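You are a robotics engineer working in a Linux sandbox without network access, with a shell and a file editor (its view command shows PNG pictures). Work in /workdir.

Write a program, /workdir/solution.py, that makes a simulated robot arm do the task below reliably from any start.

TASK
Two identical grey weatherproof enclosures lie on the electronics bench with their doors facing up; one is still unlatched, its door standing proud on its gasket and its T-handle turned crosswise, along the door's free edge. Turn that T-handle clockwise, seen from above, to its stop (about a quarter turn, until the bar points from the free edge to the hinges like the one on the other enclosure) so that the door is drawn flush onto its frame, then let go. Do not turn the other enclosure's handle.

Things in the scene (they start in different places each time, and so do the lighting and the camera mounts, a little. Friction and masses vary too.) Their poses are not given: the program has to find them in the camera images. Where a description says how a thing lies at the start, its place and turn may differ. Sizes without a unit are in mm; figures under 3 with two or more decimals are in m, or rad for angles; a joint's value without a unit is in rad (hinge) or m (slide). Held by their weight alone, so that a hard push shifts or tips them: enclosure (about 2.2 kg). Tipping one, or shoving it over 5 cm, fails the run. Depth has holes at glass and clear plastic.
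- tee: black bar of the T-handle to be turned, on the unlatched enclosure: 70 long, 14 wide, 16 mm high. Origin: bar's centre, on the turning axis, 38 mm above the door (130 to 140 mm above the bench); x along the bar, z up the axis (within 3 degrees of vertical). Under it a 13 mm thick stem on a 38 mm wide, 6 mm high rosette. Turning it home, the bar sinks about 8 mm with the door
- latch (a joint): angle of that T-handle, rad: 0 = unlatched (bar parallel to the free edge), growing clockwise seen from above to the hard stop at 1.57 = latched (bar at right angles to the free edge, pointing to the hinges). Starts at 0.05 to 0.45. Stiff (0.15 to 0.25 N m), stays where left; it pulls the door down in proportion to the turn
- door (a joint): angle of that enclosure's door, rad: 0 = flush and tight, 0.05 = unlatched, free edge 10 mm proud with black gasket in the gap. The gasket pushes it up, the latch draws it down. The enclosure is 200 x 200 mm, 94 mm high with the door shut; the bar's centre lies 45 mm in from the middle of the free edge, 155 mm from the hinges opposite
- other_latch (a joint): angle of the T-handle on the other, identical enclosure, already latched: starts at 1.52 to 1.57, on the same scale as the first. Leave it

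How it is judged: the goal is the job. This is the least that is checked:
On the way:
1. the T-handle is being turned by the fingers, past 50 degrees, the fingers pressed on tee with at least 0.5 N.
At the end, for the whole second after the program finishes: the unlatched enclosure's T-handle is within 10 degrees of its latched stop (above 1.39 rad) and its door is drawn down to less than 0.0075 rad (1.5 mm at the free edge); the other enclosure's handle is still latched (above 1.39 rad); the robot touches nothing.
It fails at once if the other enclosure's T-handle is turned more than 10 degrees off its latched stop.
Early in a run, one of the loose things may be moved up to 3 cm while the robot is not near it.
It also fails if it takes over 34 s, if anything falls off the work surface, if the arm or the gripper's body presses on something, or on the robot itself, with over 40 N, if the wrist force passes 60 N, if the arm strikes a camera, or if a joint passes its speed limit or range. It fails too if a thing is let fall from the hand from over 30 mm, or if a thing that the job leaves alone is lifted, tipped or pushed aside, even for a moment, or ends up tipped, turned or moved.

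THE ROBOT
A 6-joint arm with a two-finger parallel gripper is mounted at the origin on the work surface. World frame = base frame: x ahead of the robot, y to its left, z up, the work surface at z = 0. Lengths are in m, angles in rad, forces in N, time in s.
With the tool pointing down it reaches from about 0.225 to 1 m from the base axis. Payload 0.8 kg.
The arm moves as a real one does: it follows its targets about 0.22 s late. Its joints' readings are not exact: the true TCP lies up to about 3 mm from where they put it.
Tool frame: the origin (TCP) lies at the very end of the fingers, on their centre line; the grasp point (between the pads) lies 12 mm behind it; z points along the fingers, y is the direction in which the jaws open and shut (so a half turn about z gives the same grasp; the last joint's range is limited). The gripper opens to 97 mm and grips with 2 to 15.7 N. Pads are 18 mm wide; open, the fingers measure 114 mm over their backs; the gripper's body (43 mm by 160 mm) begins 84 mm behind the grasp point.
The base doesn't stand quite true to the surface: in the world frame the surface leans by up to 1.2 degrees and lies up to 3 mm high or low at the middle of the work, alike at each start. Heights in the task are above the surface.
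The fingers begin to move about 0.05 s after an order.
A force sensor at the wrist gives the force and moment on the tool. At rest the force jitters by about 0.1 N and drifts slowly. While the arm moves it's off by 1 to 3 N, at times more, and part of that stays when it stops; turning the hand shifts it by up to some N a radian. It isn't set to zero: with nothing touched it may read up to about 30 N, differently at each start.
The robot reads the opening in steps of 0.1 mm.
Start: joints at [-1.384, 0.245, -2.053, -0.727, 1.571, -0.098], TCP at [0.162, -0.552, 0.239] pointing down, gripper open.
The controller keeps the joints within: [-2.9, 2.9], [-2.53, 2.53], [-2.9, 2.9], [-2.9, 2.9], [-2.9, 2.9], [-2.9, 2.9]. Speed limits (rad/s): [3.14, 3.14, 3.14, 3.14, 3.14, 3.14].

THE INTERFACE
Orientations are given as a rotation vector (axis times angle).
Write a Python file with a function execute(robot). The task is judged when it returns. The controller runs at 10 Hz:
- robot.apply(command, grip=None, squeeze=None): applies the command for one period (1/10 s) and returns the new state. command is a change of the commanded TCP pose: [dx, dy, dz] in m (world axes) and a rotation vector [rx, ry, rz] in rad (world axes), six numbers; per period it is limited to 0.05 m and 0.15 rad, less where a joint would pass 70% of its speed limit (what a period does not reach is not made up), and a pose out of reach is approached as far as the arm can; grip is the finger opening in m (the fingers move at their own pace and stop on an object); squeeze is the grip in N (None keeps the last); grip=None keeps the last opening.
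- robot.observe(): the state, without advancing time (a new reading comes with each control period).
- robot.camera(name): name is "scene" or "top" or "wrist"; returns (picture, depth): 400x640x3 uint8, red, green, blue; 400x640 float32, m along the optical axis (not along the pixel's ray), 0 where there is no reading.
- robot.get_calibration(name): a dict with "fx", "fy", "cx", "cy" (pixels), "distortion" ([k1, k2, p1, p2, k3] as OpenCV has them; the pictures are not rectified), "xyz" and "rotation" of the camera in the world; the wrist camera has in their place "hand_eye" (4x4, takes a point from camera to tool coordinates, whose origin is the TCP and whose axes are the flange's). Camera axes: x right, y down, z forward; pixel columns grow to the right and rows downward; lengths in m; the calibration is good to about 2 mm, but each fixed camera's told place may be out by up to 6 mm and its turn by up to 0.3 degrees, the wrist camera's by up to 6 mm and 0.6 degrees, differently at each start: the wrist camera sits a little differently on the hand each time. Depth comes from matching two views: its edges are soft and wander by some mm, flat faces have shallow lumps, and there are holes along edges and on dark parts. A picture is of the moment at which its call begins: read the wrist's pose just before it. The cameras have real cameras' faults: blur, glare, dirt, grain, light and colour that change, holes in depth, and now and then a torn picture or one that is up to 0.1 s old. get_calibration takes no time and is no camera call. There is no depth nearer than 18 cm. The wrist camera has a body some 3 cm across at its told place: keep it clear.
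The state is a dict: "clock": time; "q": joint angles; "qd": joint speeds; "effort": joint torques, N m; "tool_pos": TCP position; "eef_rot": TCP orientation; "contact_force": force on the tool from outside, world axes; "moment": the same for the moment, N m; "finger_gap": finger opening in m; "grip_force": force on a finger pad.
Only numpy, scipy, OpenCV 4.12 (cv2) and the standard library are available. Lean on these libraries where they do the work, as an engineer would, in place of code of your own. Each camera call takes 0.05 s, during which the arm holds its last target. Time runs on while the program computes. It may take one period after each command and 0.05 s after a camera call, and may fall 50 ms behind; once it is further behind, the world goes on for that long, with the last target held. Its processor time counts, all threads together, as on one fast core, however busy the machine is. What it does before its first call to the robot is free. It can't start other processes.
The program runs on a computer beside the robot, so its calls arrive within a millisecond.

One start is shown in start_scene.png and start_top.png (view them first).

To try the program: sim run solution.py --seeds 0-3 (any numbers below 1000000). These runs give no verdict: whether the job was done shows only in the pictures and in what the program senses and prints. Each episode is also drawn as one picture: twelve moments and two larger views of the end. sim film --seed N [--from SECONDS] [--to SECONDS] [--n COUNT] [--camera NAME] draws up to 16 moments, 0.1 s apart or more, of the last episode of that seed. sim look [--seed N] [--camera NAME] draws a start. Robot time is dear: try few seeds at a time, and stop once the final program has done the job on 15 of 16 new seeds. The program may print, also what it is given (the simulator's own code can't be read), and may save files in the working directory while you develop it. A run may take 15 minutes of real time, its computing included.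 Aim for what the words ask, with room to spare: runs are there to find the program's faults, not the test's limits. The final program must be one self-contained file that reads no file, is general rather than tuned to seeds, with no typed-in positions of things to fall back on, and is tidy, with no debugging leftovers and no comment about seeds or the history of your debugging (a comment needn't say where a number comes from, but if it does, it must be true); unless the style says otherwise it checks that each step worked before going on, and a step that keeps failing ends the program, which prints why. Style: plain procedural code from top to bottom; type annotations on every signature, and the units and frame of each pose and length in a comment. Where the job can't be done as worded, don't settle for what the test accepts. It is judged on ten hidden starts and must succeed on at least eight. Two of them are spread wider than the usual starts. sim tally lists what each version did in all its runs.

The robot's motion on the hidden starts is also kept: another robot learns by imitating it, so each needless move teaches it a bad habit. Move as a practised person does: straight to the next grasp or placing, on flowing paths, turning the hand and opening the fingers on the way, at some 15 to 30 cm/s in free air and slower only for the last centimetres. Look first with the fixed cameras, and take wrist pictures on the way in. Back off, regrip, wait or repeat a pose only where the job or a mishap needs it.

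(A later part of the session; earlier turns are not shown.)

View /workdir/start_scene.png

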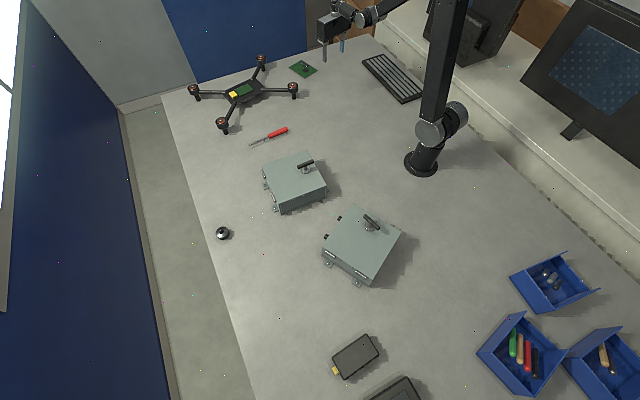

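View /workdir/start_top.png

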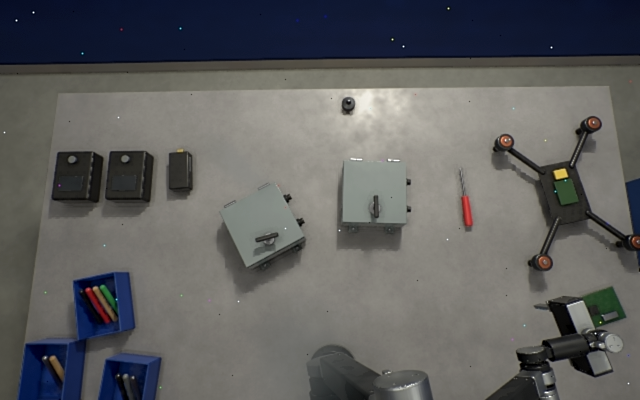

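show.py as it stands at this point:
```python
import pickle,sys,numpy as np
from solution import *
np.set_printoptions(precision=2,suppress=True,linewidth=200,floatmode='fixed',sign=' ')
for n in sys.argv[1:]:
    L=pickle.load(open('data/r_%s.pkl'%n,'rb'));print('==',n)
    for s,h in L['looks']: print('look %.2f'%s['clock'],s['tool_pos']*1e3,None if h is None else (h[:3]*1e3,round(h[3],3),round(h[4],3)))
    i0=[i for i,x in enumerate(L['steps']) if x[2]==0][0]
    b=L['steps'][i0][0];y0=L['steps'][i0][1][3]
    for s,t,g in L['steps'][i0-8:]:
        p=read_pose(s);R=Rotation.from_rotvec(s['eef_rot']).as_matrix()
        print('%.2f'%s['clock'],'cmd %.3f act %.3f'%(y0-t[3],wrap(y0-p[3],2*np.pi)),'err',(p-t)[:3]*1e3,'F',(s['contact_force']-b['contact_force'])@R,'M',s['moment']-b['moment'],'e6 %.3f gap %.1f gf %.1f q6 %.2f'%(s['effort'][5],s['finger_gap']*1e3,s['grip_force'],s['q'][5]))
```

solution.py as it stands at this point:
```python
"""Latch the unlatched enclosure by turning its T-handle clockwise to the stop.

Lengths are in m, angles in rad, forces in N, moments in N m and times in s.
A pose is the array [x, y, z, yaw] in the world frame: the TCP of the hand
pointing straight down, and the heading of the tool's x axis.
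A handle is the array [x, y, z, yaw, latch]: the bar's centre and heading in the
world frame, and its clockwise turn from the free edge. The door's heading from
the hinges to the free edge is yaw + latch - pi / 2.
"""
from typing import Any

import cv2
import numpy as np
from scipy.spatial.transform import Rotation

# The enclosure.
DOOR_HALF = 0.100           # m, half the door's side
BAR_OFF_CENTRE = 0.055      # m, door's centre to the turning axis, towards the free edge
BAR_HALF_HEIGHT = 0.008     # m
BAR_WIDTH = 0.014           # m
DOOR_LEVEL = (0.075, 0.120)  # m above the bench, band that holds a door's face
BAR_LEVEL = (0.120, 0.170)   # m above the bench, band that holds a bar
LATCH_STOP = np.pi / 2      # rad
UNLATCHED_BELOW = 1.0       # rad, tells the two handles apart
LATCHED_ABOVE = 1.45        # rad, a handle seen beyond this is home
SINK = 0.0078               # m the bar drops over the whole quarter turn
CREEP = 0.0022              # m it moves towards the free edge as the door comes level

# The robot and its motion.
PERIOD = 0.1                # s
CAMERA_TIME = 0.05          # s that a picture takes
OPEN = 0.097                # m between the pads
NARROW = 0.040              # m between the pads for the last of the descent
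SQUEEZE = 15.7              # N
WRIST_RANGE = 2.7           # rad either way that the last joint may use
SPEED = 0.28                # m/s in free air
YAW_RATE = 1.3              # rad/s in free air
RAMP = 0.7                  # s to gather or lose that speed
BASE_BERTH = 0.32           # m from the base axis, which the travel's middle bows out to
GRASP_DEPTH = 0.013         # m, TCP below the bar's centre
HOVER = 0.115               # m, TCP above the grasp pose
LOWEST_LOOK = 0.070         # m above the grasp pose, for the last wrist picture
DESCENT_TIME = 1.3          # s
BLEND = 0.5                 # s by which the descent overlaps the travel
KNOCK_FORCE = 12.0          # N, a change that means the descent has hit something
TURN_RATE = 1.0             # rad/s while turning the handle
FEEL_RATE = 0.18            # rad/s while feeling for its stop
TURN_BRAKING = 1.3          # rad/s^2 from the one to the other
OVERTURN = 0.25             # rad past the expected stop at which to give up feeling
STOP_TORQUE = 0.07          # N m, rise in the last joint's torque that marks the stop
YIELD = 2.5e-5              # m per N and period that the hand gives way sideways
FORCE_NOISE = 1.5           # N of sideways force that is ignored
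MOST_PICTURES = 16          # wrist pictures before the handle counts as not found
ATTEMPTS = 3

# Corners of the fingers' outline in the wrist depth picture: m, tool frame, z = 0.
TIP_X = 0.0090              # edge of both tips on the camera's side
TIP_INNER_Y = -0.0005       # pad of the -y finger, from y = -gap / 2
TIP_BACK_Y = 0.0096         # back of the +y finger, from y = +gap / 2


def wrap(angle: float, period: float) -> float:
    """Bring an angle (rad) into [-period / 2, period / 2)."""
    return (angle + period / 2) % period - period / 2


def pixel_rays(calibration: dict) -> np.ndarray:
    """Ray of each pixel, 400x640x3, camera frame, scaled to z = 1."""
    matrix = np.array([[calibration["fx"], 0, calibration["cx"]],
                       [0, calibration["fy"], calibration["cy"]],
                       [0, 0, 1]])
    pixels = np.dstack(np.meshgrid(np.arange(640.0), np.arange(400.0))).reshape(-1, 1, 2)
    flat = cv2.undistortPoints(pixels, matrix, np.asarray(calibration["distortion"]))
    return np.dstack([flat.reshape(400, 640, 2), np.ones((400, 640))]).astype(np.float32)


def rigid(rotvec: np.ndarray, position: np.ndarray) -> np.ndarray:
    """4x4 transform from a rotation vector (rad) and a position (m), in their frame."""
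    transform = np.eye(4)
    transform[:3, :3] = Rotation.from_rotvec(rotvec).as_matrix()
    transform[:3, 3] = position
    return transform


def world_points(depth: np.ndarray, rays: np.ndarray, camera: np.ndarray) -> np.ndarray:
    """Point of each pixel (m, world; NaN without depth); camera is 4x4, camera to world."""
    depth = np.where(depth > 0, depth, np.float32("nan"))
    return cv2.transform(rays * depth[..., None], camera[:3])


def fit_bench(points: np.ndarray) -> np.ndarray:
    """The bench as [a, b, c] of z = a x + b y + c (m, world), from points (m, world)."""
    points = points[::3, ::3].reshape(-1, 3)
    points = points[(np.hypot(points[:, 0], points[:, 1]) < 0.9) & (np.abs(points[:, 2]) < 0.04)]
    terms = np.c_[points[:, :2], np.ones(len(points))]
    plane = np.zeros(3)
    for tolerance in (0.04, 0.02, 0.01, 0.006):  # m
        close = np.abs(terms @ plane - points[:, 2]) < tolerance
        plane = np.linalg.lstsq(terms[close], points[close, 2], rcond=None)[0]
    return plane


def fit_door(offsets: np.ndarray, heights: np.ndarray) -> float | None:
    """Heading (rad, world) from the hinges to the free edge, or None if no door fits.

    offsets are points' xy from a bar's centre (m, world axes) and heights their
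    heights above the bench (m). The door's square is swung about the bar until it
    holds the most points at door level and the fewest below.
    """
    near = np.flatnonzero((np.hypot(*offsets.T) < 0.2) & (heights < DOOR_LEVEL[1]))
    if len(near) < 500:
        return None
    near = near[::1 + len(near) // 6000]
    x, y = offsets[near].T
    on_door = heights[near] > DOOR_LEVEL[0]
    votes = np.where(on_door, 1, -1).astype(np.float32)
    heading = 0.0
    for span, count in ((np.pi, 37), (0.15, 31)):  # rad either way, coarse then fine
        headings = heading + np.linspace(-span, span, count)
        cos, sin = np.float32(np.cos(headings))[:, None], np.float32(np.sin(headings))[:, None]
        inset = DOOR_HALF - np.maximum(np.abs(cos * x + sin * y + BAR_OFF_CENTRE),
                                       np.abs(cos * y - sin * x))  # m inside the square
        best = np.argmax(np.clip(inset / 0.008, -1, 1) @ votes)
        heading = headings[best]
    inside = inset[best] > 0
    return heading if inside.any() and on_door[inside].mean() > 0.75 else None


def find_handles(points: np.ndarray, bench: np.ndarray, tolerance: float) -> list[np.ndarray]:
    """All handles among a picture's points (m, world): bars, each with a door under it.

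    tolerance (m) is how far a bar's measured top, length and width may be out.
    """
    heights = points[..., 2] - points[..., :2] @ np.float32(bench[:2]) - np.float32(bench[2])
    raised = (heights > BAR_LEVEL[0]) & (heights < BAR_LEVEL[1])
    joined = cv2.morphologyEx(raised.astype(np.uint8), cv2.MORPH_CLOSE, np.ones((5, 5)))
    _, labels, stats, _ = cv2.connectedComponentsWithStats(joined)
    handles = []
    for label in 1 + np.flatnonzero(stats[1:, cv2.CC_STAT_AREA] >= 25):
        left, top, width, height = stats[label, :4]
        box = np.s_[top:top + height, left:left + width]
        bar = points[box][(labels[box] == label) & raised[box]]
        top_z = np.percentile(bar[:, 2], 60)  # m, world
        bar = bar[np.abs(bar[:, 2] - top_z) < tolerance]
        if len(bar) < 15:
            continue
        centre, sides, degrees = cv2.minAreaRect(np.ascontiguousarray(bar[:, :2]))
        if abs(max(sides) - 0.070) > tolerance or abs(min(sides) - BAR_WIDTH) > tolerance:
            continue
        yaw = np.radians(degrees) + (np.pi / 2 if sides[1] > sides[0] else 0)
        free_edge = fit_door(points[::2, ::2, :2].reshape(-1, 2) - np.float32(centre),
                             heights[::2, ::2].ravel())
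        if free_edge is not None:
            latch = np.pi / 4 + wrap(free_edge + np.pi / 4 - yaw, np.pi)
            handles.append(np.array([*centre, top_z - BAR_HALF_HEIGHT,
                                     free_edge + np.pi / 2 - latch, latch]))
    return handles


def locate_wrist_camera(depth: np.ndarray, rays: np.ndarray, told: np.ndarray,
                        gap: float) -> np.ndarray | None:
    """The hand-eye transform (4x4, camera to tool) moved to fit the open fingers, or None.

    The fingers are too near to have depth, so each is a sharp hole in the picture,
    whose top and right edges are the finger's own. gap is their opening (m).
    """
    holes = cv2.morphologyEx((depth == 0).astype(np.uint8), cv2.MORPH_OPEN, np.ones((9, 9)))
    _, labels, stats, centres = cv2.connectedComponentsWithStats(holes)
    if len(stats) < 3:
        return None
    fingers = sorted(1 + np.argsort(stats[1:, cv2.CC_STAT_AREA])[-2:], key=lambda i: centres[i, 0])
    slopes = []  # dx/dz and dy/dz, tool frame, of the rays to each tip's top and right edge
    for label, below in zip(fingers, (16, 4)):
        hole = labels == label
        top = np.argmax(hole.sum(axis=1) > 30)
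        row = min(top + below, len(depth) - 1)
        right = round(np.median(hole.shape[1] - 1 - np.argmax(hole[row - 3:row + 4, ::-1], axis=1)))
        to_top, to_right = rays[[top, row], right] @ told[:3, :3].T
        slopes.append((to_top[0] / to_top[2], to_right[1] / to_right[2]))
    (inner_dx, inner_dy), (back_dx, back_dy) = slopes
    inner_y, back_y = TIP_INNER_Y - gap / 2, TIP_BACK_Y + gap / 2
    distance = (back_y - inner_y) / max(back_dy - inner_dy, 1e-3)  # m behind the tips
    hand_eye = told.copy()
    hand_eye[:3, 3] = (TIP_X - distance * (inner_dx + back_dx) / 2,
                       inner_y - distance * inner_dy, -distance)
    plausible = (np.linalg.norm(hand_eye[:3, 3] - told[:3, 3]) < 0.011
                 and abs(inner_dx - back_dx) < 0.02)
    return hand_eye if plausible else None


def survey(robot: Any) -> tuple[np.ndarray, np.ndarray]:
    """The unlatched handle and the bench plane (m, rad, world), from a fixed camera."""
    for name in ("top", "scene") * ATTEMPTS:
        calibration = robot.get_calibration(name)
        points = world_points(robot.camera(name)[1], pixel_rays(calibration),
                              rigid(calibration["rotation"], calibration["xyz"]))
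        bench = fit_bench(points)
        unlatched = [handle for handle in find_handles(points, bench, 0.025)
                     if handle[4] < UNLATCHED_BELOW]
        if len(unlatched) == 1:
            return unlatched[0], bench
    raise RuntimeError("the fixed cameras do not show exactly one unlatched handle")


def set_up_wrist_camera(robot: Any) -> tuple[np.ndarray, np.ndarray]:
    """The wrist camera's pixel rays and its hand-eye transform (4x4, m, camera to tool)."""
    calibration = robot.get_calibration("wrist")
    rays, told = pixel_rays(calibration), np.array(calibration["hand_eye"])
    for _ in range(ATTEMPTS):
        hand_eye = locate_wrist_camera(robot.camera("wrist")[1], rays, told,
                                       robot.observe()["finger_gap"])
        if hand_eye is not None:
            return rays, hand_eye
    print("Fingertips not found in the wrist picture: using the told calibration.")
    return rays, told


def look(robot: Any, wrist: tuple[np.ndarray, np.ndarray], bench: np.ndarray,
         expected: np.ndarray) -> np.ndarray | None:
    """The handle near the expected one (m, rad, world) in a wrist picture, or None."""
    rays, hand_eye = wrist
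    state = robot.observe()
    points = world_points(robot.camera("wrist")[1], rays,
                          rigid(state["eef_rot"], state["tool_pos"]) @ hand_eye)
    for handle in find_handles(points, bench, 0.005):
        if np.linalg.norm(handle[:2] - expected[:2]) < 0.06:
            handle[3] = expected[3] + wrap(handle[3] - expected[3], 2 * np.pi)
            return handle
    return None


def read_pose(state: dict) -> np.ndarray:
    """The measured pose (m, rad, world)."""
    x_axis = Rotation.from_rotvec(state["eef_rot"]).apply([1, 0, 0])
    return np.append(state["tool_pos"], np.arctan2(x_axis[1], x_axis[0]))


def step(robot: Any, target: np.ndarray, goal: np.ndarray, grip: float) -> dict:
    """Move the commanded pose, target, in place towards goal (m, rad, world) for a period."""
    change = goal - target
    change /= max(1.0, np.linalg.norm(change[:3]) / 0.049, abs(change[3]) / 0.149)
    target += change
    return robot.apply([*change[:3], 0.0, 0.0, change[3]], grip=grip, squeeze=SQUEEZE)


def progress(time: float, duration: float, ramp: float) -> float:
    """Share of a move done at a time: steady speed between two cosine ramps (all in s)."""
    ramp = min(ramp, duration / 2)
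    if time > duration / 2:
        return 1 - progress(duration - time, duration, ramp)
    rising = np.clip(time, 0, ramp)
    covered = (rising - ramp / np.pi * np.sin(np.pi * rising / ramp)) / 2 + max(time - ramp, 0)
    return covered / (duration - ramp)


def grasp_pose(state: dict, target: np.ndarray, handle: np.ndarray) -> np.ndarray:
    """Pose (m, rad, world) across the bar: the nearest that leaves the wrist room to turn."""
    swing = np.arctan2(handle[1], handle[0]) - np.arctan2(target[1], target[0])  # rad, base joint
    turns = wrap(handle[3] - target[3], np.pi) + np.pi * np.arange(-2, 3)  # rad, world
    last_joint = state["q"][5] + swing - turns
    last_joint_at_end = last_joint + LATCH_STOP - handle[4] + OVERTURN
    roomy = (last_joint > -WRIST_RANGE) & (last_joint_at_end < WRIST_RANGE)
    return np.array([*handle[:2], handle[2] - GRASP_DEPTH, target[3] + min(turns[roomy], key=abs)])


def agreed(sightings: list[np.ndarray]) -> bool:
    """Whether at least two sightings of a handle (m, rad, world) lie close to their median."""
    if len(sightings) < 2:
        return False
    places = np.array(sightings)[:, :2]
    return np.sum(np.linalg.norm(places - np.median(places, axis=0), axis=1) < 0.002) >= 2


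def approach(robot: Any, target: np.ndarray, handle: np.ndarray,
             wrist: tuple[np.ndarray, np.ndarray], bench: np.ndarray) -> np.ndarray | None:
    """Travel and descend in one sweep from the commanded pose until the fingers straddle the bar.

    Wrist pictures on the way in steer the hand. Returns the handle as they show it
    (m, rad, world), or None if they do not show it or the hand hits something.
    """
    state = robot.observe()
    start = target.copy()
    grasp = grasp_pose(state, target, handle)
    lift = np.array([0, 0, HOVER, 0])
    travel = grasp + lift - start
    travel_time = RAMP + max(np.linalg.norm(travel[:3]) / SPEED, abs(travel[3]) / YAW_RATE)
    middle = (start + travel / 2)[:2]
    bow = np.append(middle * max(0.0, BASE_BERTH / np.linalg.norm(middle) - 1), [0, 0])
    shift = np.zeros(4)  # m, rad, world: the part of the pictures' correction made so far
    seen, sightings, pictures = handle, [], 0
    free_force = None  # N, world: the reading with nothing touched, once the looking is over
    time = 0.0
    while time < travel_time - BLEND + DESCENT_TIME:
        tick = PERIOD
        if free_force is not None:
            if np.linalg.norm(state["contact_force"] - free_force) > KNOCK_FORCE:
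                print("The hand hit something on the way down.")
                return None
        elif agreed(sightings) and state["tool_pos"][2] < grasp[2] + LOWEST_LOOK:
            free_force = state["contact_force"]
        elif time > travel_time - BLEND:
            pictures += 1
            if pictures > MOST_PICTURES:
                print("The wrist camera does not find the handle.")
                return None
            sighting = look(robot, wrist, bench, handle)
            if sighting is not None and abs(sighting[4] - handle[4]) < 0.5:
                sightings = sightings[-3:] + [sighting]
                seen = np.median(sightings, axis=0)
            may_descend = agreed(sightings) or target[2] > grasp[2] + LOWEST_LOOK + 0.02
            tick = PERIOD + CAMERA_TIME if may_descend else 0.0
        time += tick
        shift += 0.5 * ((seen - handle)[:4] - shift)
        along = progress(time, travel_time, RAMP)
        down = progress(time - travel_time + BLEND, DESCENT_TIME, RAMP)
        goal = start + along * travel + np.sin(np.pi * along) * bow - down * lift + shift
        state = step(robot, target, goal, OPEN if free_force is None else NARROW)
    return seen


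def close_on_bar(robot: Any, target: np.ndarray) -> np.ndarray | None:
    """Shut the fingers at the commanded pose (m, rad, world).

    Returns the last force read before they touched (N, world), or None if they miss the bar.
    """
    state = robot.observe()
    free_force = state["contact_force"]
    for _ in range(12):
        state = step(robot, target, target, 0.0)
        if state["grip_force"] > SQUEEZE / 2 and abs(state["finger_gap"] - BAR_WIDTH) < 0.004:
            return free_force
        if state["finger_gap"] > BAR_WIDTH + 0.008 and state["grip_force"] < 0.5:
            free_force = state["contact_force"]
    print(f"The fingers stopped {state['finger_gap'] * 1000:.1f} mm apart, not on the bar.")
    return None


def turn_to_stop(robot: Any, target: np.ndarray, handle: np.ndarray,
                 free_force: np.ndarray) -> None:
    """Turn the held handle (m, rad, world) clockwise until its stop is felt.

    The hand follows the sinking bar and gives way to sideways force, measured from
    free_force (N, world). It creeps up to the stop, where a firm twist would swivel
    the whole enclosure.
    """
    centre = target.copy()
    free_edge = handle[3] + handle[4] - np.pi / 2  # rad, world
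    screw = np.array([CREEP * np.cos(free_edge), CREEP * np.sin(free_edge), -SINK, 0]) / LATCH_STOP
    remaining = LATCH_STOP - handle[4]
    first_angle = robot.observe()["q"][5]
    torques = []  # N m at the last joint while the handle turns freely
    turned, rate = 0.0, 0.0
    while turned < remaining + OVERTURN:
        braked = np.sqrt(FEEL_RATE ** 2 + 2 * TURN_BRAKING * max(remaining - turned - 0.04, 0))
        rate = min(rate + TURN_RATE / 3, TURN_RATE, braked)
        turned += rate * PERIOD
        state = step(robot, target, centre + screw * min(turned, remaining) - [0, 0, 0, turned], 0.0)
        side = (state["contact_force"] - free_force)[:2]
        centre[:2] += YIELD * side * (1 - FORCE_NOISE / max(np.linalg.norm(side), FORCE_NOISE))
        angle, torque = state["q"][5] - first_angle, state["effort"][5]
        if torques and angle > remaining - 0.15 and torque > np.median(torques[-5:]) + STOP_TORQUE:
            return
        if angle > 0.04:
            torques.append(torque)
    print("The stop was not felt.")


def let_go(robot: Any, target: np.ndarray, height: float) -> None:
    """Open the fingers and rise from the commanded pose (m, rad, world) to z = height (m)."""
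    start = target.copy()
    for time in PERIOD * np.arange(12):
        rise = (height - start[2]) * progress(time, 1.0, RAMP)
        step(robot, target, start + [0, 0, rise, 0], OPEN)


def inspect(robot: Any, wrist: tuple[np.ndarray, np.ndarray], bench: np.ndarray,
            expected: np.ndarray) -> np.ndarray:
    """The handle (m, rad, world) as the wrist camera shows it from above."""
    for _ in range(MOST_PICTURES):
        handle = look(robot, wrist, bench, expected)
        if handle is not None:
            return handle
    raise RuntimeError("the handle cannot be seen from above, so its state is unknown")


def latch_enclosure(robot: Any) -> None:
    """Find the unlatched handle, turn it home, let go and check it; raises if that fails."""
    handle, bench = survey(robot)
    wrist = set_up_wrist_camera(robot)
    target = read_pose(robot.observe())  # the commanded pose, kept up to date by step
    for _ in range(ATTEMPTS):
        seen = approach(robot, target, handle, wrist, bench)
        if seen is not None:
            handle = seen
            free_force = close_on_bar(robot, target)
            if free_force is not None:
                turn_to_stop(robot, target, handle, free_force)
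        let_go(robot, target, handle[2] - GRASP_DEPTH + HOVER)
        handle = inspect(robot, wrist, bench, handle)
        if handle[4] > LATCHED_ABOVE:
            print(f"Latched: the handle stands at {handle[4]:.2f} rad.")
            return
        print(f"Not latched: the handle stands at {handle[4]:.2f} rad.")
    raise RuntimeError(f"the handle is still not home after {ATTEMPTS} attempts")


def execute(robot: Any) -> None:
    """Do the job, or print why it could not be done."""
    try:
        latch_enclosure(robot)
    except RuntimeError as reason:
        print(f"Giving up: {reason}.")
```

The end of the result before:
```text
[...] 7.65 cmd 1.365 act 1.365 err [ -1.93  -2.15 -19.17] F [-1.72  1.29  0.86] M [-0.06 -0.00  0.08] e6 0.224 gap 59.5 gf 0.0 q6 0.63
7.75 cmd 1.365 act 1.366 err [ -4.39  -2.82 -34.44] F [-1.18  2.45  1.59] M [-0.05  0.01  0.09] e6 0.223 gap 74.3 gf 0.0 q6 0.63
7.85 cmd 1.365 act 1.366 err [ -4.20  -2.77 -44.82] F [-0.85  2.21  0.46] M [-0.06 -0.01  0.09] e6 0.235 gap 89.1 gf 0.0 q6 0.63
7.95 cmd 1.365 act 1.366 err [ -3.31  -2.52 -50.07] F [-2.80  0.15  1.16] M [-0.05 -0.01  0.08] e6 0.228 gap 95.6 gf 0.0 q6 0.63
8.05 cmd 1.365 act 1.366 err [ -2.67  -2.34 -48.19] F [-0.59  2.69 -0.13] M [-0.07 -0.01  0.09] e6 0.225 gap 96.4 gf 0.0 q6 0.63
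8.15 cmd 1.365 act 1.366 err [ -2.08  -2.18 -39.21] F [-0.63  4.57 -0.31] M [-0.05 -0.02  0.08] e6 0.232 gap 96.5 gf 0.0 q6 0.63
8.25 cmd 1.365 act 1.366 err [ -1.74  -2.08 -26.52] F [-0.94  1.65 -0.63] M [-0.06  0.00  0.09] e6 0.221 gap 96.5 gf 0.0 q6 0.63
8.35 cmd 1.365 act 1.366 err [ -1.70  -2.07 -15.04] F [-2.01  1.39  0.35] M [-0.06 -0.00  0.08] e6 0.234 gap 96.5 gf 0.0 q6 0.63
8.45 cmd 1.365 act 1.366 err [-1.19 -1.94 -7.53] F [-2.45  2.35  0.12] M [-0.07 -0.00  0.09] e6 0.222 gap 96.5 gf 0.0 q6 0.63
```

```bash
cd /workdir; python3 - <<'E'
s=open('solution.py').read()
s=s.replace('''                sightings = sightings[-3:] + [sighting]
                seen = np.median(sightings, axis=0)
''','''                sightings = sightings[-3:] + [sighting]
            if agreed(sightings):
                seen = np.median(sightings, axis=0)
''')
s=s.replace('''                print("The hand hit something on the way down.")
''','''                step(robot, target, np.append(state["tool_pos"], target[3]), OPEN)
                print("The hand hit something on the way down.")
''')
open('solution.py','w').write(s)
E
# fault A: first turn is cut short; fault B: fingertip calibration unavailable and first pictures blind
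cat solution.py tail.py > fa.py; cat >> fa.py <<'E'
_turn=turn_to_stop; _n=[0]
def turn_to_stop(robot,target,handle,f):
    _n[0]+=1; h=handle.copy()
    if _n[0]==1: h[4]+=0.55
    _turn(robot,target,h,f)
E
cat solution.py tail.py > fb.py; cat >> fb.py <<'E'
def locate_wrist_camera(*a): return None
_l2=look; _n=[0]
def look(*a):
    _n[0]+=1; r=_l2(*a); return None if _n[0]<9 else r
E
sim run fa.py --seeds 6 > out.txt; sim run fb.py --seeds 5 >> out.txt;  grep -v drawn out.txt; python3 summ.py out.txt
```

```text
seed 6: ran (14.95 s, 0.05 s of it while the program computed)
  peaks (forces smoothed over 0.04 s; joint_speed as a share of its limit): {'wrist_N': 8.53, 'joint_speed': 0.32}
  printed:
    The stop was not felt.
    Not latched: the handle stands at 1.24 rad.
    Latched: the handle stands at 1.58 rad.
    log 3157208338
1 run
seed 5: ran (9.57 s, 0.07 s of it while the program computed)
  peaks (forces smoothed over 0.04 s; joint_speed as a share of its limit): {'wrist_N': 10.34, 'joint_speed': 0.32}
  printed:
    Fingertips not found in the wrist picture: using the told calibration.
    Latched: the handle stands at 1.58 rad.
    log 3167312584
1 run
6 3157208338 looks 6/6 post 8 dev [0.8 0.3 0.3 0.2 0.5 0.4] l0 0.12 l1 1.58 over 0.049 swivel -0.010 moved 2.1 door 0.0010 Fxy 6.5 e6 0.41 0.42 0.42 0.48 0.61 q6 -0.81 0.69 T 13.6
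5 3167312584 looks 11/11 post 1 dev [ 2.9  1.6  1.1  0.8  0.4  0.6  0.5  0.1  0.3  0.4 27.9] l0 0.46 l1 1.58 over 0.034 swivel 0.050 moved 6.1 door 0.0003 Fxy 7.9 e6 0.43 0.42 0.43 0.45 0.61 q6 -1.73 -0.59 T 8.2
```

```bash
cd /workdir; python3 show.py 3167312584 | head -40; python3 show.py 3116790564 | head -9
```

```text
== 3167312584
look 2.57 [ 453.92 -189.53  227.41] (array([ 508.78, -126.58,  133.40]), np.float64(-1.756), np.float64(0.43))
look 2.72 [ 473.96 -164.87  226.46] (array([ 508.60, -125.00,  133.17]), np.float64(-1.753), np.float64(0.447))
look 2.87 [ 488.11 -147.02  223.40] (array([ 508.09, -124.89,  133.12]), np.float64(-1.754), np.float64(0.452))
look 3.02 [ 497.36 -136.85  214.69] (array([ 507.85, -124.62,  132.98]), np.float64(-1.755), np.float64(0.463))
look 3.17 [ 505.68 -134.53  201.17] (array([ 507.37, -124.53,  132.77]), np.float64(-1.75), np.float64(0.458))
look 3.32 [ 505.52 -132.81  190.80] (array([ 507.28, -124.67,  132.78]), np.float64(-1.752), np.float64(0.461))
look 3.47 [ 505.22 -132.14  187.92] (array([ 507.43, -124.55,  132.71]), np.float64(-1.754), np.float64(0.463))
look 3.62 [ 505.02 -131.84  187.00] (array([ 507.29, -124.22,  132.68]), np.float64(-1.754), np.float64(0.462))
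look 3.77 [ 504.85 -131.68  186.52] (array([ 507.52, -124.02,  132.73]), np.float64(-1.757), np.float64(0.465))
look 3.92 [ 504.76 -131.61  186.28] (array([ 507.26, -124.50,  132.70]), np.float64(-1.754), np.float64(0.462))
look 4.07 [ 505.09 -131.57  185.88] (array([ 481.79, -112.83,  133.03]), np.float64(-1.767), np.float64(0.486))
look 8.22 [ 504.48 -123.58  227.35] (array([ 513.30, -123.37,  127.45]), np.float64(-2.824), np.float64(1.582))
3.92 cmd 0.052 act 0.053 err [ 0.18 -0.55  0.96] F [ 0.94  7.44  6.45] M [-0.16 -1.46 -0.05] e6 -0.230 gap 96.5 gf 0.0 q6 -1.70
4.07 cmd 0.025 act 0.051 err [-0.90 -3.91 20.83] F [ 1.14  7.58  5.44] M [-0.16 -1.45 -0.06] e6 -0.236 gap 96.5 gf 0.0 q6 -1.70
4.22 cmd 0.012 act 0.036 err [-0.59 -3.93 30.89] F [ 1.32  8.31  5.31] M [-0.15 -1.46 -0.06] e6 -0.231 gap 96.5 gf 0.0 q6 -1.71
4.32 cmd 0.006 act 0.025 err [-0.27 -3.35 28.98] F [ 0.45  6.96  5.26] M [-0.14 -1.46 -0.06] e6 -0.236 gap 93.4 gf 0.0 q6 -1.72
4.42 cmd 0.003 act 0.016 err [-0.47 -2.29 22.29] F [ 1.83  8.30  6.26] M [-0.14 -1.46 -0.06] e6 -0.231 gap 80.5 gf 0.0 q6 -1.72
4.52 cmd 0.001 act 0.009 err [-1.79 -1.38 14.23] F [ 0.46  0.46  0.38] M [ 0.02 -0.05  0.01] e6 -0.170 gap 66.0 gf 3.3 q6 -1.73
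4.62 cmd 0.000 act 0.005 err [-2.11 -0.82  7.67] F [ 0.90  1.87  0.64] M [ 0.02 -0.18 -0.00] e6 -0.170 gap 51.3 gf 3.1 q6 -1.73
4.72 cmd 0.000 act 0.002 err [-1.53 -0.68  3.27] F [ 0.61  2.48  1.20] M [-0.02 -0.46 -0.02] e6 -0.181 gap 41.6 gf 2.5 q6 -1.73
4.82 cmd 0.000 act 0.001 err [-1.61 -0.53  1.24] F [ 0.00  0.00  0.00] M [ 0.00  0.00  0.00] e6 -0.167 gap 37.0 gf 3.6 q6 -1.73
4.92 cmd 0.000 act 0.000 err [-1.25 -0.54  0.73] F [ 0.15  1.71  0.51] M [-0.02 -0.34 -0.02] e6 -0.182 gap 24.1 gf 2.9 q6 -1.73
5.02 cmd 0.000 act -0.001 err [-0.58 -0.47  0.62] F [ 1.06  7.81  4.99] M [-0.07 -1.39  0.09] e6 -0.065 gap 14.5 gf 15.5 q6 -1.73
5.12 cmd 0.033 act -0.001 err [-0.47 -0.45  0.71] F [ 0.19  5.48 -0.01] M [-0.07 -0.92  0.07] e6 0.250 gap 14.5 gf 15.5 q6 -1.73
5.22 cmd 0.100 act 0.012 err [-0.45 -0.42  1.01] F [-0.18  5.47  1.14] M [-0.10 -0.84  0.09] e6 0.414 gap 14.5 gf 15.5 q6 -1.72
5.32 cmd 0.200 act 0.051 err [-0.45 -0.37  1.31] F [ 0.22  3.41  0.20] M [-0.11 -0.53  0.12] e6 0.433 gap 14.5 gf 15.5 q6 -1.68
5.42 cmd 0.300 act 0.116 err [-0.40 -0.34  1.50] F [-0.03  2.05  0.06] M [-0.10 -0.23  0.14] e6 0.447 gap 14.5 gf 15.6 q6 -1.62
5.52 cmd 0.400 act 0.199 err [-0.13 -0.30  1.60] F [ 0.53  0.98  0.85] M [-0.03 -0.30  0.14] e6 0.465 gap 14.5 gf 15.6 q6 -1.53
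5.62 cmd 0.500 act 0.291 err [-0.12 -0.25  1.63] F [ 0.45  1.34 -0.04] M [-0.09 -0.22  0.15] e6 0.475 gap 14.5 gf 15.6 q6 -1.44
5.72 cmd 0.600 act 0.388 err [-0.21 -0.16  1.67] F [ 1.05  0.85 -0.60] M [-0.21 -0.29  0.15] e6 0.501 gap 14.5 gf 15.6 q6 -1.35
5.82 cmd 0.700 act 0.486 err [-0.07 -0.08  1.69] F [ 0.33  1.00 -2.02] M [-0.11 -0.32  0.15] e6 0.487 gap 14.5 gf 15.6 q6 -1.25
5.92 cmd 0.799 act 0.586 err [-0.05  0.02  1.69] F [ 0.44 -0.11 -1.17] M [-0.10 -0.31  0.13] e6 0.492 gap 14.5 gf 15.6 q6 -1.15
6.02 cmd 0.884 act 0.684 err [-0.03  0.11  1.63] F [ 1.11  0.15  0.24] M [-0.06 -0.31  0.11] e6 0.491 gap 14.5 gf 15.6 q6 -1.05
6.12 cmd 0.955 act 0.777 err [-0.05  0.20  1.52] F [ 1.88 -1.14  0.65] M [-0.03 -0.29  0.08] e6 0.475 gap 14.5 gf 15.5 q6 -0.96
6.22 cmd 1.012 act 0.860 err [-0.07  0.25  1.39] F [ 0.82 -1.48 -0.65] M [ 0.01 -0.29  0.04] e6 0.477 gap 14.5 gf 15.5 q6 -0.87
6.32 cmd 1.053 act 0.930 err [-0.08  0.31  1.25] F [ 0.85 -2.25  0.01] M [ 0.06 -0.28  0.01] e6 0.468 gap 14.5 gf 15.5 q6 -0.80
6.42 cmd 1.079 act 0.987 err [-0.10  0.34  1.09] F [ 1.88 -1.66 -0.35] M [ 0.12 -0.27 -0.01] e6 0.459 gap 14.5 gf 15.5 q6 -0.75
6.52 cmd 1.097 act 1.030 err [-0.14  0.37  0.96] F [ 1.90 -1.68 -0.21] M [ 0.15 -0.29 -0.04] e6 0.440 gap 14.5 gf 15.5 q6 -0.70
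6.62 cmd 1.115 act 1.060 err [-0.18  0.39  0.86] F [ 1.96 -2.51 -0.27] M [ 0.16 -0.29 -0.05] e6 0.432 gap 14.5 gf 15.4 q6 -0.67
== 3116790564
look 2.55 [ 390.49 -289.32  228.12] (array([ 438.31, -242.30,  136.17]), np.float64(-1.545), np.float64(0.054))
look 2.70 [ 404.81 -269.42  227.02] (array([ 460.91, -252.00,  135.82]), np.float64(-1.555), np.float64(0.074))
look 2.85 [ 418.06 -255.39  228.64] (array([ 461.22, -252.38,  135.71]), np.float64(-1.543), np.float64(0.076))
look 3.00 [ 431.15 -248.28  228.03] (array([ 461.39, -252.12,  135.63]), np.float64(-1.546), np.float64(0.069))
look 3.15 [ 443.21 -247.62  217.88] (array([ 461.20, -252.10,  135.71]), np.float64(-1.561), np.float64(0.085))
look 3.30 [ 452.77 -250.22  199.36] (array([ 461.46, -252.33,  135.72]), np.float64(-1.546), np.float64(0.08))
look 3.45 [ 459.98 -253.68  178.51] (array([ 461.34, -252.46,  135.74]), np.float64(-1.542), np.float64(0.086))
look 8.00 [ 456.65 -252.18  229.56] (array([ 460.33, -252.36,  128.39]), np.float64(-3.049), np.float64(1.572))
```

```bash
cd /workdir; python3 - <<'E'
s=open('solution.py').read()
a=s.index("def agreed("); b=s.index("def turn_to_stop(")
s=s[:a]+'''def confirm(sightings: list[np.ndarray]) -> np.ndarray | None:
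    """The handle (m, rad, world) where it was last seen, or None if seen there only once.

    A lone sighting is either a stale picture or an enclosure that has just been moved.
    """
    alike = [handle for handle in sightings
             if np.linalg.norm(handle[:2] - sightings[-1][:2]) < 0.004]
    return np.median(alike[-5:], axis=0) if len(alike) >= 2 else None


def touched_early(state: dict) -> bool:
    """Whether a finger presses on something while the jaws are still well apart."""
    return state["grip_force"] > 1.5 and state["finger_gap"] > 2 * BAR_WIDTH


def approach(robot: Any, target: np.ndarray, handle: np.ndarray,
             wrist: tuple[np.ndarray, np.ndarray], bench: np.ndarray) -> np.ndarray | None:
    """Travel and descend in one sweep from the commanded pose until the fingers straddle the bar.

    Wrist pictures on the way in steer the hand. Returns the handle as they show it
    (m, rad, world), or None if they do not show it or the hand hits something.
    """
    state = robot.observe()
    start = target.copy()
    grasp = grasp_pose(state, target, handle)
    lift = np.array([0, 0, HOVER, 0])
    travel = grasp + lift - start
    travel_time = RAMP + max(np.linalg.norm(travel[:3]) / SPEED, abs(travel[3]) / YAW_RATE)
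    descent_start = travel_time - BLEND
    middle = (start + travel / 2)[:2]
    bow = np.append(middle * max(0.0, BASE_BERTH / np.linalg.norm(middle) - 1), [0, 0])
    shift = np.zeros(4)  # m, rad, world: the part of the pictures' correction made so far
    seen, sure, sightings, pictures = handle, False, [], 0
    free_force = None  # N, world: the reading with nothing touched, once the looking is over
    time = 0.0
    while time < descent_start + DESCENT_TIME:
        time += PERIOD
        if free_force is not None:
            knocked = np.linalg.norm(state["contact_force"] - free_force) > KNOCK_FORCE
            if knocked or touched_early(state):
                step(robot, target, np.append(state["tool_pos"], target[3]), OPEN)
                print("The hand hit something on the way down.")
                return None
        elif sure and state["tool_pos"][2] < seen[2] - GRASP_DEPTH + LOWEST_LOOK:
            free_force = state["contact_force"]
        elif time > descent_start + PERIOD:
            pictures += 1
            if pictures > MOST_PICTURES:
                print("The wrist camera does not find the handle.")
                return None
            sighting = look(robot, wrist, bench, handle)
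            time += CAMERA_TIME
            if sighting is not None and abs(sighting[4] - handle[4]) < 0.5:
                sightings.append(sighting)
            confirmed = confirm(sightings)
            sure = confirmed is not None
            if sure:
                seen = confirmed
            else:
                time = min(time, descent_start + UNSURE_DESCENT)
        shift += 0.5 * ((seen - handle)[:4] - shift)
        along = progress(time, travel_time, RAMP)
        down = progress(time - descent_start, DESCENT_TIME, RAMP)
        goal = start + along * travel + np.sin(np.pi * along) * bow - down * lift + shift
        state = step(robot, target, goal, OPEN if free_force is None else NARROW)
    target += 0.0
    return seen


def close_on_bar(robot: Any, target: np.ndarray, handle: np.ndarray) -> np.ndarray | None:
    """Shut the fingers on the handle (m, rad, world), ending the approach at its centre.

    Returns the last force read before they touched (N, world), or None if they miss the bar.
    """
    goal = np.array([*handle[:2], handle[2] - GRASP_DEPTH, target[3]])
    state = robot.observe()
    free_force = state["contact_force"]
    for _ in range(12):
        state = step(robot, target, goal, 0.0)
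        if touched_early(state):
            break
        if state["grip_force"] > SQUEEZE / 2 and abs(state["finger_gap"] - BAR_WIDTH) < 0.004:
            return free_force
        if state["finger_gap"] > BAR_WIDTH + 0.008 and state["grip_force"] < 0.5:
            free_force = state["contact_force"]
    print(f"The grasp missed, with the fingers {state['finger_gap'] * 1000:.1f} mm apart.")
    return None


'''.replace("    target += 0.0\n","")+s[b:]
s=s.replace("close_on_bar(robot, target)\n","close_on_bar(robot, target, handle)\n")
s=s.replace("LOWEST_LOOK = 0.070         # m above the grasp pose, for the last wrist picture","LOWEST_LOOK = 0.048         # m above the grasp pose; lower, the bar is too near for depth")
s=s.replace("KNOCK_FORCE =","UNSURE_DESCENT = 0.6        # s of the descent allowed while the handle's place is unconfirmed\nKNOCK_FORCE =",1)
s=s.replace("MOST_PICTURES = 16 ","MOST_PICTURES = 20 ")
open('solution.py','w').write(s)
E
: > out.txt
for n in 3 5 7; do cat solution.py tail.py > fd.py; cat >> fd.py <<E
_sv=survey
def survey(robot):
    r=_sv(robot)
    for _ in range($n): robot.apply([0]*6)
    return r
E
sim run fd.py --seeds 5 >> out.txt; done; grep -v drawn out.txt; python3 summ.py out.txt; for l in $(awk '/ log /{print $2}' out.txt); do python3 show.py $l | head -28 | cut -c1-150; done
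```

```text
seed 5: ran (8.75 s)
  peaks (forces smoothed over 0.04 s; joint_speed as a share of its limit): {'wrist_N': 10.29, 'joint_speed': 0.32}
  printed:
    Latched: the handle stands at 1.57 rad.
    log 3242295239
1 run
seed 5: ran (9.05 s)
  peaks (forces smoothed over 0.04 s; joint_speed as a share of its limit): {'wrist_N': 9.55, 'joint_speed': 0.32}
  printed:
    Latched: the handle stands at 1.56 rad.
    log 3249820402
1 run
seed 5: ran (9.25 s)
  peaks (forces smoothed over 0.04 s; joint_speed as a share of its limit): {'wrist_N': 8.9, 'joint_speed': 0.32}
  printed:
    Latched: the handle stands at 1.58 rad.
    log 3257658060
1 run
5 3242295239 looks 6/6 post 1 dev [0.9 0.6 0.5 0.1 0.2 0.1] l0 0.46 l1 1.57 over 0.020 swivel -0.007 moved 28.2 door 0.0002 Fxy 6.4 e6 0.43 0.43 0.43 0.43 0.53 q6 -1.75 -0.61 T 7.4
5 3249820402 looks 6/6 post 1 dev [0.7 0.3 0.3 0.1 0.7 0.1] l0 0.46 l1 1.56 over 0.037 swivel -0.024 moved 28.0 door -0.0001 Fxy 5.8 e6 0.44 0.42 0.43 0.44 0.56 q6 -1.75 -0.60 T 7.7
5 3257658060 looks 6/6 post 1 dev [0.8 0.8 0.8 0.  0.1 0. ] l0 0.46 l1 1.58 over 0.037 swivel -0.014 moved 27.8 door -0.0002 Fxy 6.1 e6 0.44 0.43 0.43 0.43 0.55 q6 -1.75 -0.60 T 7.9
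== 3242295239
look 2.70 [ 453.94 -189.54  227.49] (array([ 505.29, -129.38,  135.12]), np.float64(-1.754), np.float64(0.417))
look 2.85 [ 473.97 -164.88  226.53] (array([ 505.61, -128.52,  134.94]), np.float64(-1.753), np.float64(0.447))
look 3.00 [ 488.04 -146.96  223.57] (array([ 505.27, -128.98,  134.91]), np.float64(-1.753), np.float64(0.452))
look 3.15 [ 496.71 -135.99  218.62] (array([ 505.10, -128.47,  134.82]), np.float64(-1.757), np.float64(0.455))
look 3.30 [ 504.62 -132.76  208.05] (array([ 504.94, -128.32,  134.58]), np.float64(-1.752), np.float64(0.46))
look 3.45 [ 508.12 -131.95  188.59] (array([ 504.94, -128.63,  134.63]), np.float64(-1.749), np.float64(0.467))
look 7.40 [ 500.32 -128.44  228.74] (array([ 479.18, -117.27,  129.61]), np.float64(-2.875), np.float64(1.574))
3.15 cmd 0.014 act 0.078 err [-8.44 -6.50 22.98] F [-1.21 -0.11 -0.41] M [ 0.01  0.01  0.01] e6 -0.233 gap 96.5 gf 0.0 q6 -1.69
3.30 cmd 0.007 act 0.035 err [-0.59 -3.64 36.74] F [-0.00 -0.29 -2.37] M [ 0.01  0.02 -0.01] e6 -0.245 gap 96.5 gf 0.0 q6 -1.72
3.45 cmd 0.003 act 0.017 err [ 2.87 -3.13 40.86] F [-0.99 -1.39 -0.29] M [-0.00  0.00  0.00] e6 -0.228 gap 96.5 gf 0.0 q6 -1.73
3.60 cmd 0.002 act 0.008 err [ 3.10 -2.56 34.55] F [ 0.75 -1.07  0.69] M [ 0.01  0.02 -0.01] e6 -0.232 gap 96.5 gf 0.0 q6 -1.74
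3.70 cmd 0.001 act 0.005 err [ 3.29 -2.45 26.78] F [ 1.19  0.70  0.47] M [ 0.01  0.01 -0.00] e6 -0.236 gap 93.4 gf 0.0 q6 -1.74
3.80 cmd 0.000 act 0.003 err [ 2.88 -2.20 17.45] F [-0.49  0.66  0.85] M [-0.01  0.01  0.00] e6 -0.231 gap 80.5 gf 0.0 q6 -1.74
3.90 cmd 0.000 act 0.002 err [ 2.12 -1.76  9.78] F [ 0.70  0.36  1.52] M [ 0.00  0.01 -0.01] e6 -0.226 gap 66.0 gf 0.0 q6 -1.75
4.00 cmd 0.000 act 0.001 err [ 1.28 -1.27  5.09] F [ 0.51  0.83  0.31] M [ 0.00  0.00  0.01] e6 -0.222 gap 51.2 gf 0.0 q6 -1.75
4.10 cmd 0.000 act 0.001 err [ 0.88 -0.98  2.97] F [ 0.00  0.00  0.00] M [ 0.00  0.00  0.00] e6 -0.233 gap 38.3 gf 0.0 q6 -1.75
4.20 cmd 0.000 act 0.000 err [ 0.67 -0.79  2.07] F [-0.08  0.14 -0.06] M [ 0.00  0.01  0.00] e6 -0.229 gap 24.2 gf 0.0 q6 -1.75
4.30 cmd 0.000 act -0.000 err [ 0.29 -0.75  1.67] F [-0.92  0.16 -4.01] M [-0.11  0.20  0.04] e6 -0.186 gap 14.2 gf 15.7 q6 -1.75
4.40 cmd 0.033 act -0.000 err [ 0.36 -0.74  1.85] F [-0.68 -0.20 -3.18] M [-0.05  0.42  0.04] e6 0.159 gap 14.2 gf 15.7 q6 -1.75
4.50 cmd 0.100 act 0.014 err [ 0.47 -0.75  2.06] F [-0.18 -2.83 -8.16] M [ 0.04  0.81  0.13] e6 0.383 gap 14.2 gf 15.7 q6 -1.73
4.60 cmd 0.200 act 0.052 err [ 0.60 -0.72  2.39] F [-0.51 -3.28 -8.08] M [ 0.02  1.00  0.17] e6 0.412 gap 14.2 gf 15.8 q6 -1.69
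4.70 cmd 0.300 act 0.117 err [ 0.69 -0.71  2.56] F [-1.60 -5.49 -8.72] M [-0.01  1.33  0.17] e6 0.433 gap 14.2 gf 15.8 q6 -1.63
4.80 cmd 0.400 act 0.200 err [ 0.78 -0.71  2.66] F [-2.55 -5.62 -7.19] M [-0.11  1.21  0.18] e6 0.463 gap 14.1 gf 15.8 q6 -1.55
4.90 cmd 0.500 act 0.293 err [ 0.87 -0.69  2.70] F [-2.15 -5.55 -7.58] M [-0.18  1.17  0.19] e6 0.463 gap 14.1 gf 15.8 q6 -1.45
5.00 cmd 0.600 act 0.389 err [ 0.96 -0.70  2.73] F [-3.85 -5.16 -6.79] M [-0.27  1.15  0.19] e6 0.468 gap 14.1 gf 15.8 q6 -1.36
5.10 cmd 0.700 act 0.488 err [ 1.05 -0.68  2.76] F [-2.55 -4.39 -7.58] M [-0.34  1.08  0.18] e6 0.460 gap 14.1 gf 15.8 q6 -1.26
5.20 cmd 0.800 act 0.587 err [ 1.11 -0.68  2.78] F [-4.40 -1.99 -7.18] M [-0.44  1.03  0.17] e6 0.475 gap 14.1 gf 15.8 q6 -1.16
== 3249820402
look 2.90 [ 453.94 -189.53  227.49] (array([ 505.50, -129.26,  135.08]), np.float64(-1.754), np.float64(0.428))
look 3.05 [ 473.97 -164.87  226.54] (array([ 505.39, -128.92,  134.97]), np.float64(-1.747), np.float64(0.44))
look 3.20 [ 488.04 -146.96  223.58] (array([ 505.45, -128.63,  134.80]), np.float64(-1.755), np.float64(0.453))
look 3.35 [ 496.70 -136.01  218.61] (array([ 505.09, -128.72,  134.79]), np.float64(-1.755), np.float64(0.464))
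look 3.50 [ 504.62 -132.77  208.08] (array([ 505.24, -127.92,  134.59]), np.float64(-1.753), np.float64(0.461))
look 3.65 [ 508.17 -131.96  188.61] (array([ 505.05, -128.69,  134.59]), np.float64(-1.754), np.float64(0.462))
look 7.70 [ 500.22 -129.03  228.75] (array([ 479.56, -117.31,  129.48]), np.float64(-2.88), np.float64(1.563))
3.35 cmd 0.013 act 0.076 err [-8.53 -6.52 22.96] F [ 0.95  0.68 -0.63] M [ 0.01  0.00  0.01] e6 -0.240 gap 96.5 gf 0.0 q6 -1.69
3.50 cmd 0.007 act 0.034 err [-0.71 -3.61 36.79] F [-0.57 -0.46  0.72] M [ 0.02  0.00 -0.00] e6 -0.228 gap 96.5 gf 0.0 q6 -1.72
3.65 cmd 0.003 act 0.016 err [ 2.81 -3.03 40.94] F [ 1.67 -0.27  1.75] M [-0.00  0.00 -0.00] e6 -0.229 gap 96.5 gf 0.0 q6 -1.73
3.80 cmd 0.002 act 0.008 err [ 3.04 -2.48 34.57] F [-0.44  0.85  1.17] M [-0.00 -0.00  0.01] e6 -0.219 gap 96.5 gf 0.0 q6 -1.74
3.90 cmd 0.001 act 0.005 err [ 3.24 -2.39 26.79] F [ 1.08  0.68  2.12] M [ 0.00 -0.01 -0.00] e6 -0.226 gap 93.4 gf 0.0 q6 -1.74
4.00 cmd 0.000 act 0.003 err [ 2.84 -2.14 17.47] F [ 0.90  1.42  0.66] M [-0.01 -0.01  0.00] e6 -0.224 gap 80.5 gf 0.0 q6 -1.74
4.10 cmd 0.000 act 0.002 err [ 2.08 -1.73  9.80] F [ 0.02 -0.18  0.51] M [-0.01 -0.01  0.01] e6 -0.227 gap 66.0 gf 0.0 q6 -1.75
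4.20 cmd 0.000 act 0.001 err [ 1.27 -1.24  5.11] F [ 0.01  0.22  0.22] M [-0.00 -0.00  0.01] e6 -0.226 gap 51.2 gf 0.0 q6 -1.75
4.30 cmd 0.000 act 0.001 err [ 0.88 -0.95  2.98] F [ 0.00  0.00  0.00] M [ 0.00  0.00  0.00] e6 -0.227 gap 38.3 gf 0.0 q6 -1.75
4.40 cmd 0.000 act 0.000 err [ 0.67 -0.78  2.07] F [ 0.24  0.81  0.16] M [-0.01 -0.01 -0.00] e6 -0.228 gap 24.2 gf 0.0 q6 -1.75
4.50 cmd 0.000 act -0.000 err [ 0.27 -0.74  1.67] F [-0.52  1.74 -1.50] M [-0.18 -0.08  0.06] e6 -0.167 gap 14.2 gf 15.7 q6 -1.75
4.60 cmd 0.033 act -0.000 err [ 0.34 -0.73  1.84] F [-0.55  0.79 -1.42] M [-0.10  0.18  0.05] e6 0.160 gap 14.2 gf 15.7 q6 -1.75
4.70 cmd 0.100 act 0.013 err [ 0.45 -0.74  2.05] F [-0.39 -1.45 -6.92] M [-0.02  0.58  0.15] e6 0.391 gap 14.2 gf 15.7 q6 -1.73
4.80 cmd 0.200 act 0.052 err [ 0.57 -0.72  2.37] F [-0.73 -3.60 -5.99] M [-0.01  0.83  0.17] e6 0.413 gap 14.2 gf 15.8 q6 -1.69
4.90 cmd 0.300 act 0.117 err [ 0.69 -0.70  2.54] F [-0.51 -5.79 -6.96] M [-0.03  1.20  0.19] e6 0.443 gap 14.2 gf 15.8 q6 -1.63
5.00 cmd 0.400 act 0.200 err [ 0.78 -0.70  2.63] F [-2.12 -5.43 -6.33] M [-0.15  1.10  0.20] e6 0.456 gap 14.1 gf 15.8 q6 -1.55
5.10 cmd 0.500 act 0.292 err [ 0.88 -0.69  2.68] F [-1.01 -4.78 -7.30] M [-0.22  1.08  0.20] e6 0.468 gap 14.1 gf 15.8 q6 -1.45
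5.20 cmd 0.600 act 0.389 err [ 0.93 -0.69  2.71] F [-3.32 -3.00 -7.00] M [-0.30  1.04  0.21] e6 0.471 gap 14.1 gf 15.8 q6 -1.36
5.30 cmd 0.700 act 0.487 err [ 0.98 -0.65  2.73] F [-4.29 -2.03 -5.73] M [-0.38  1.00  0.20] e6 0.476 gap 14.1 gf 15.8 q6 -1.26
5.40 cmd 0.800 act 0.586 err [ 1.03 -0.59  2.76] F [-3.78 -2.56 -5.72] M [-0.46  0.97  0.19] e6 0.477 gap 14.1 gf 15.8 q6 -1.16
== 3257658060
look 3.10 [ 453.93 -189.53  227.48] (array([ 505.76, -129.01,  135.72]), np.float64(-1.757), np.float64(0.431))
look 3.25 [ 473.96 -164.87  226.52] (array([ 506.15, -128.14,  135.69]), np.float64(-1.75), np.float64(0.444))
look 3.40 [ 488.03 -146.94  223.56] (array([ 505.86, -127.67,  135.41]), np.float64(-1.754), np.float64(0.452))
look 3.55 [ 496.85 -135.87  218.78] (array([ 505.37, -128.25,  135.41]), np.float64(-1.754), np.float64(0.462))
look 3.70 [ 504.73 -132.33  208.23] (array([ 505.34, -128.42,  135.33]), np.float64(-1.753), np.float64(0.461))
look 3.85 [ 508.65 -131.49  189.17] (array([ 505.35, -128.34,  135.30]), np.float64(-1.753), np.float64(0.461))
look 7.90 [ 500.83 -128.76  229.40] (array([ 480.09, -116.81,  130.24]), np.float64(-2.884), np.float64(1.578))
3.55 cmd 0.015 act 0.078 err [-8.71 -6.90 22.60] F [-1.00  0.58 -0.51] M [ 0.00  0.01  0.02] e6 -0.234 gap 96.5 gf 0.0 q6 -1.69
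3.70 cmd 0.008 act 0.036 err [-0.95 -3.75 36.34] F [ 0.92  0.24  0.07] M [-0.00  0.02 -0.00] e6 -0.233 gap 96.5 gf 0.0 q6 -1.72
3.85 cmd 0.004 act 0.018 err [ 2.93 -3.07 40.89] F [-1.41  0.68  1.38] M [ 0.00  0.03 -0.00] e6 -0.230 gap 96.5 gf 0.0 q6 -1.73
4.00 cmd 0.002 act 0.009 err [ 3.29 -2.46 34.55] F [ 0.65  1.18  0.10] M [-0.01  0.01  0.00] e6 -0.228 gap 96.5 gf 0.0 q6 -1.74
4.10 cmd 0.001 act 0.006 err [ 3.52 -2.37 26.77] F [-0.48 -0.75 -0.01] M [-0.01  0.01 -0.00] e6 -0.235 gap 93.4 gf 0.0 q6 -1.74
4.20 cmd 0.000 act 0.004 err [ 3.08 -2.14 17.44] F [-0.47 -0.15 -0.39] M [-0.00  0.00 -0.00] e6 -0.228 gap 80.5 gf 0.0 q6 -1.74
4.30 cmd 0.000 act 0.002 err [ 2.25 -1.72  9.77] F [-0.51 -0.69 -0.74] M [ 0.00  0.00 -0.01] e6 -0.227 gap 66.0 gf 0.0 q6 -1.75
4.40 cmd 0.000 act 0.001 err [ 1.37 -1.24  5.08] F [-0.09  0.71 -0.17] M [-0.01 -0.01  0.00] e6 -0.234 gap 51.2 gf 0.0 q6 -1.75
4.50 cmd 0.000 act 0.001 err [ 0.94 -0.96  2.97] F [ 0.00  0.00  0.00] M [ 0.00  0.00  0.00] e6 -0.237 gap 38.3 gf 0.0 q6 -1.75
4.60 cmd 0.000 act 0.000 err [ 0.70 -0.77  2.07] F [-0.21  0.24 -0.15] M [-0.00 -0.01  0.01] e6 -0.235 gap 24.2 gf 0.0 q6 -1.75
4.70 cmd 0.000 act -0.000 err [ 0.29 -0.75  1.67] F [-1.33  1.79 -1.83] M [-0.20 -0.13  0.06] e6 -0.183 gap 14.2 gf 15.7 q6 -1.75
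4.80 cmd 0.033 act -0.000 err [ 0.37 -0.75  1.83] F [-1.07  0.71 -1.52] M [-0.12  0.14  0.05] e6 0.157 gap 14.2 gf 15.7 q6 -1.75
4.90 cmd 0.100 act 0.013 err [ 0.47 -0.75  2.05] F [-0.26 -1.73 -6.67] M [-0.05  0.53  0.14] e6 0.391 gap 14.2 gf 15.7 q6 -1.73
5.00 cmd 0.200 act 0.052 err [ 0.59 -0.72  2.36] F [-0.94 -3.45 -6.29] M [-0.05  0.76  0.15] e6 0.414 gap 14.2 gf 15.8 q6 -1.70
5.10 cmd 0.300 act 0.117 err [ 0.71 -0.72  2.54] F [-0.13 -4.64 -7.45] M [-0.07  1.05  0.18] e6 0.439 gap 14.2 gf 15.8 q6 -1.63
5.20 cmd 0.400 act 0.200 err [ 0.81 -0.74  2.64] F [-2.66 -3.36 -7.27] M [-0.20  1.03  0.19] e6 0.455 gap 14.1 gf 15.8 q6 -1.55
5.30 cmd 0.500 act 0.292 err [ 0.88 -0.73  2.68] F [-3.82 -2.68 -6.14] M [-0.26  0.99  0.20] e6 0.471 gap 14.1 gf 15.8 q6 -1.45
5.40 cmd 0.600 act 0.389 err [ 0.94 -0.70  2.71] F [-3.29 -3.00 -6.04] M [-0.35  0.96  0.20] e6 0.472 gap 14.1 gf 15.8 q6 -1.36
5.50 cmd 0.700 act 0.487 err [ 1.02 -0.69  2.73] F [-4.23 -3.10 -6.41] M [-0.45  0.92  0.19] e6 0.463 gap 14.1 gf 15.8 q6 -1.26
5.60 cmd 0.800 act 0.586 err [ 1.10 -0.67  2.75] F [-3.71 -1.18 -5.27] M [-0.55  0.88  0.19] e6 0.484 gap 14.1 gf 15.8 q6 -1.16
```

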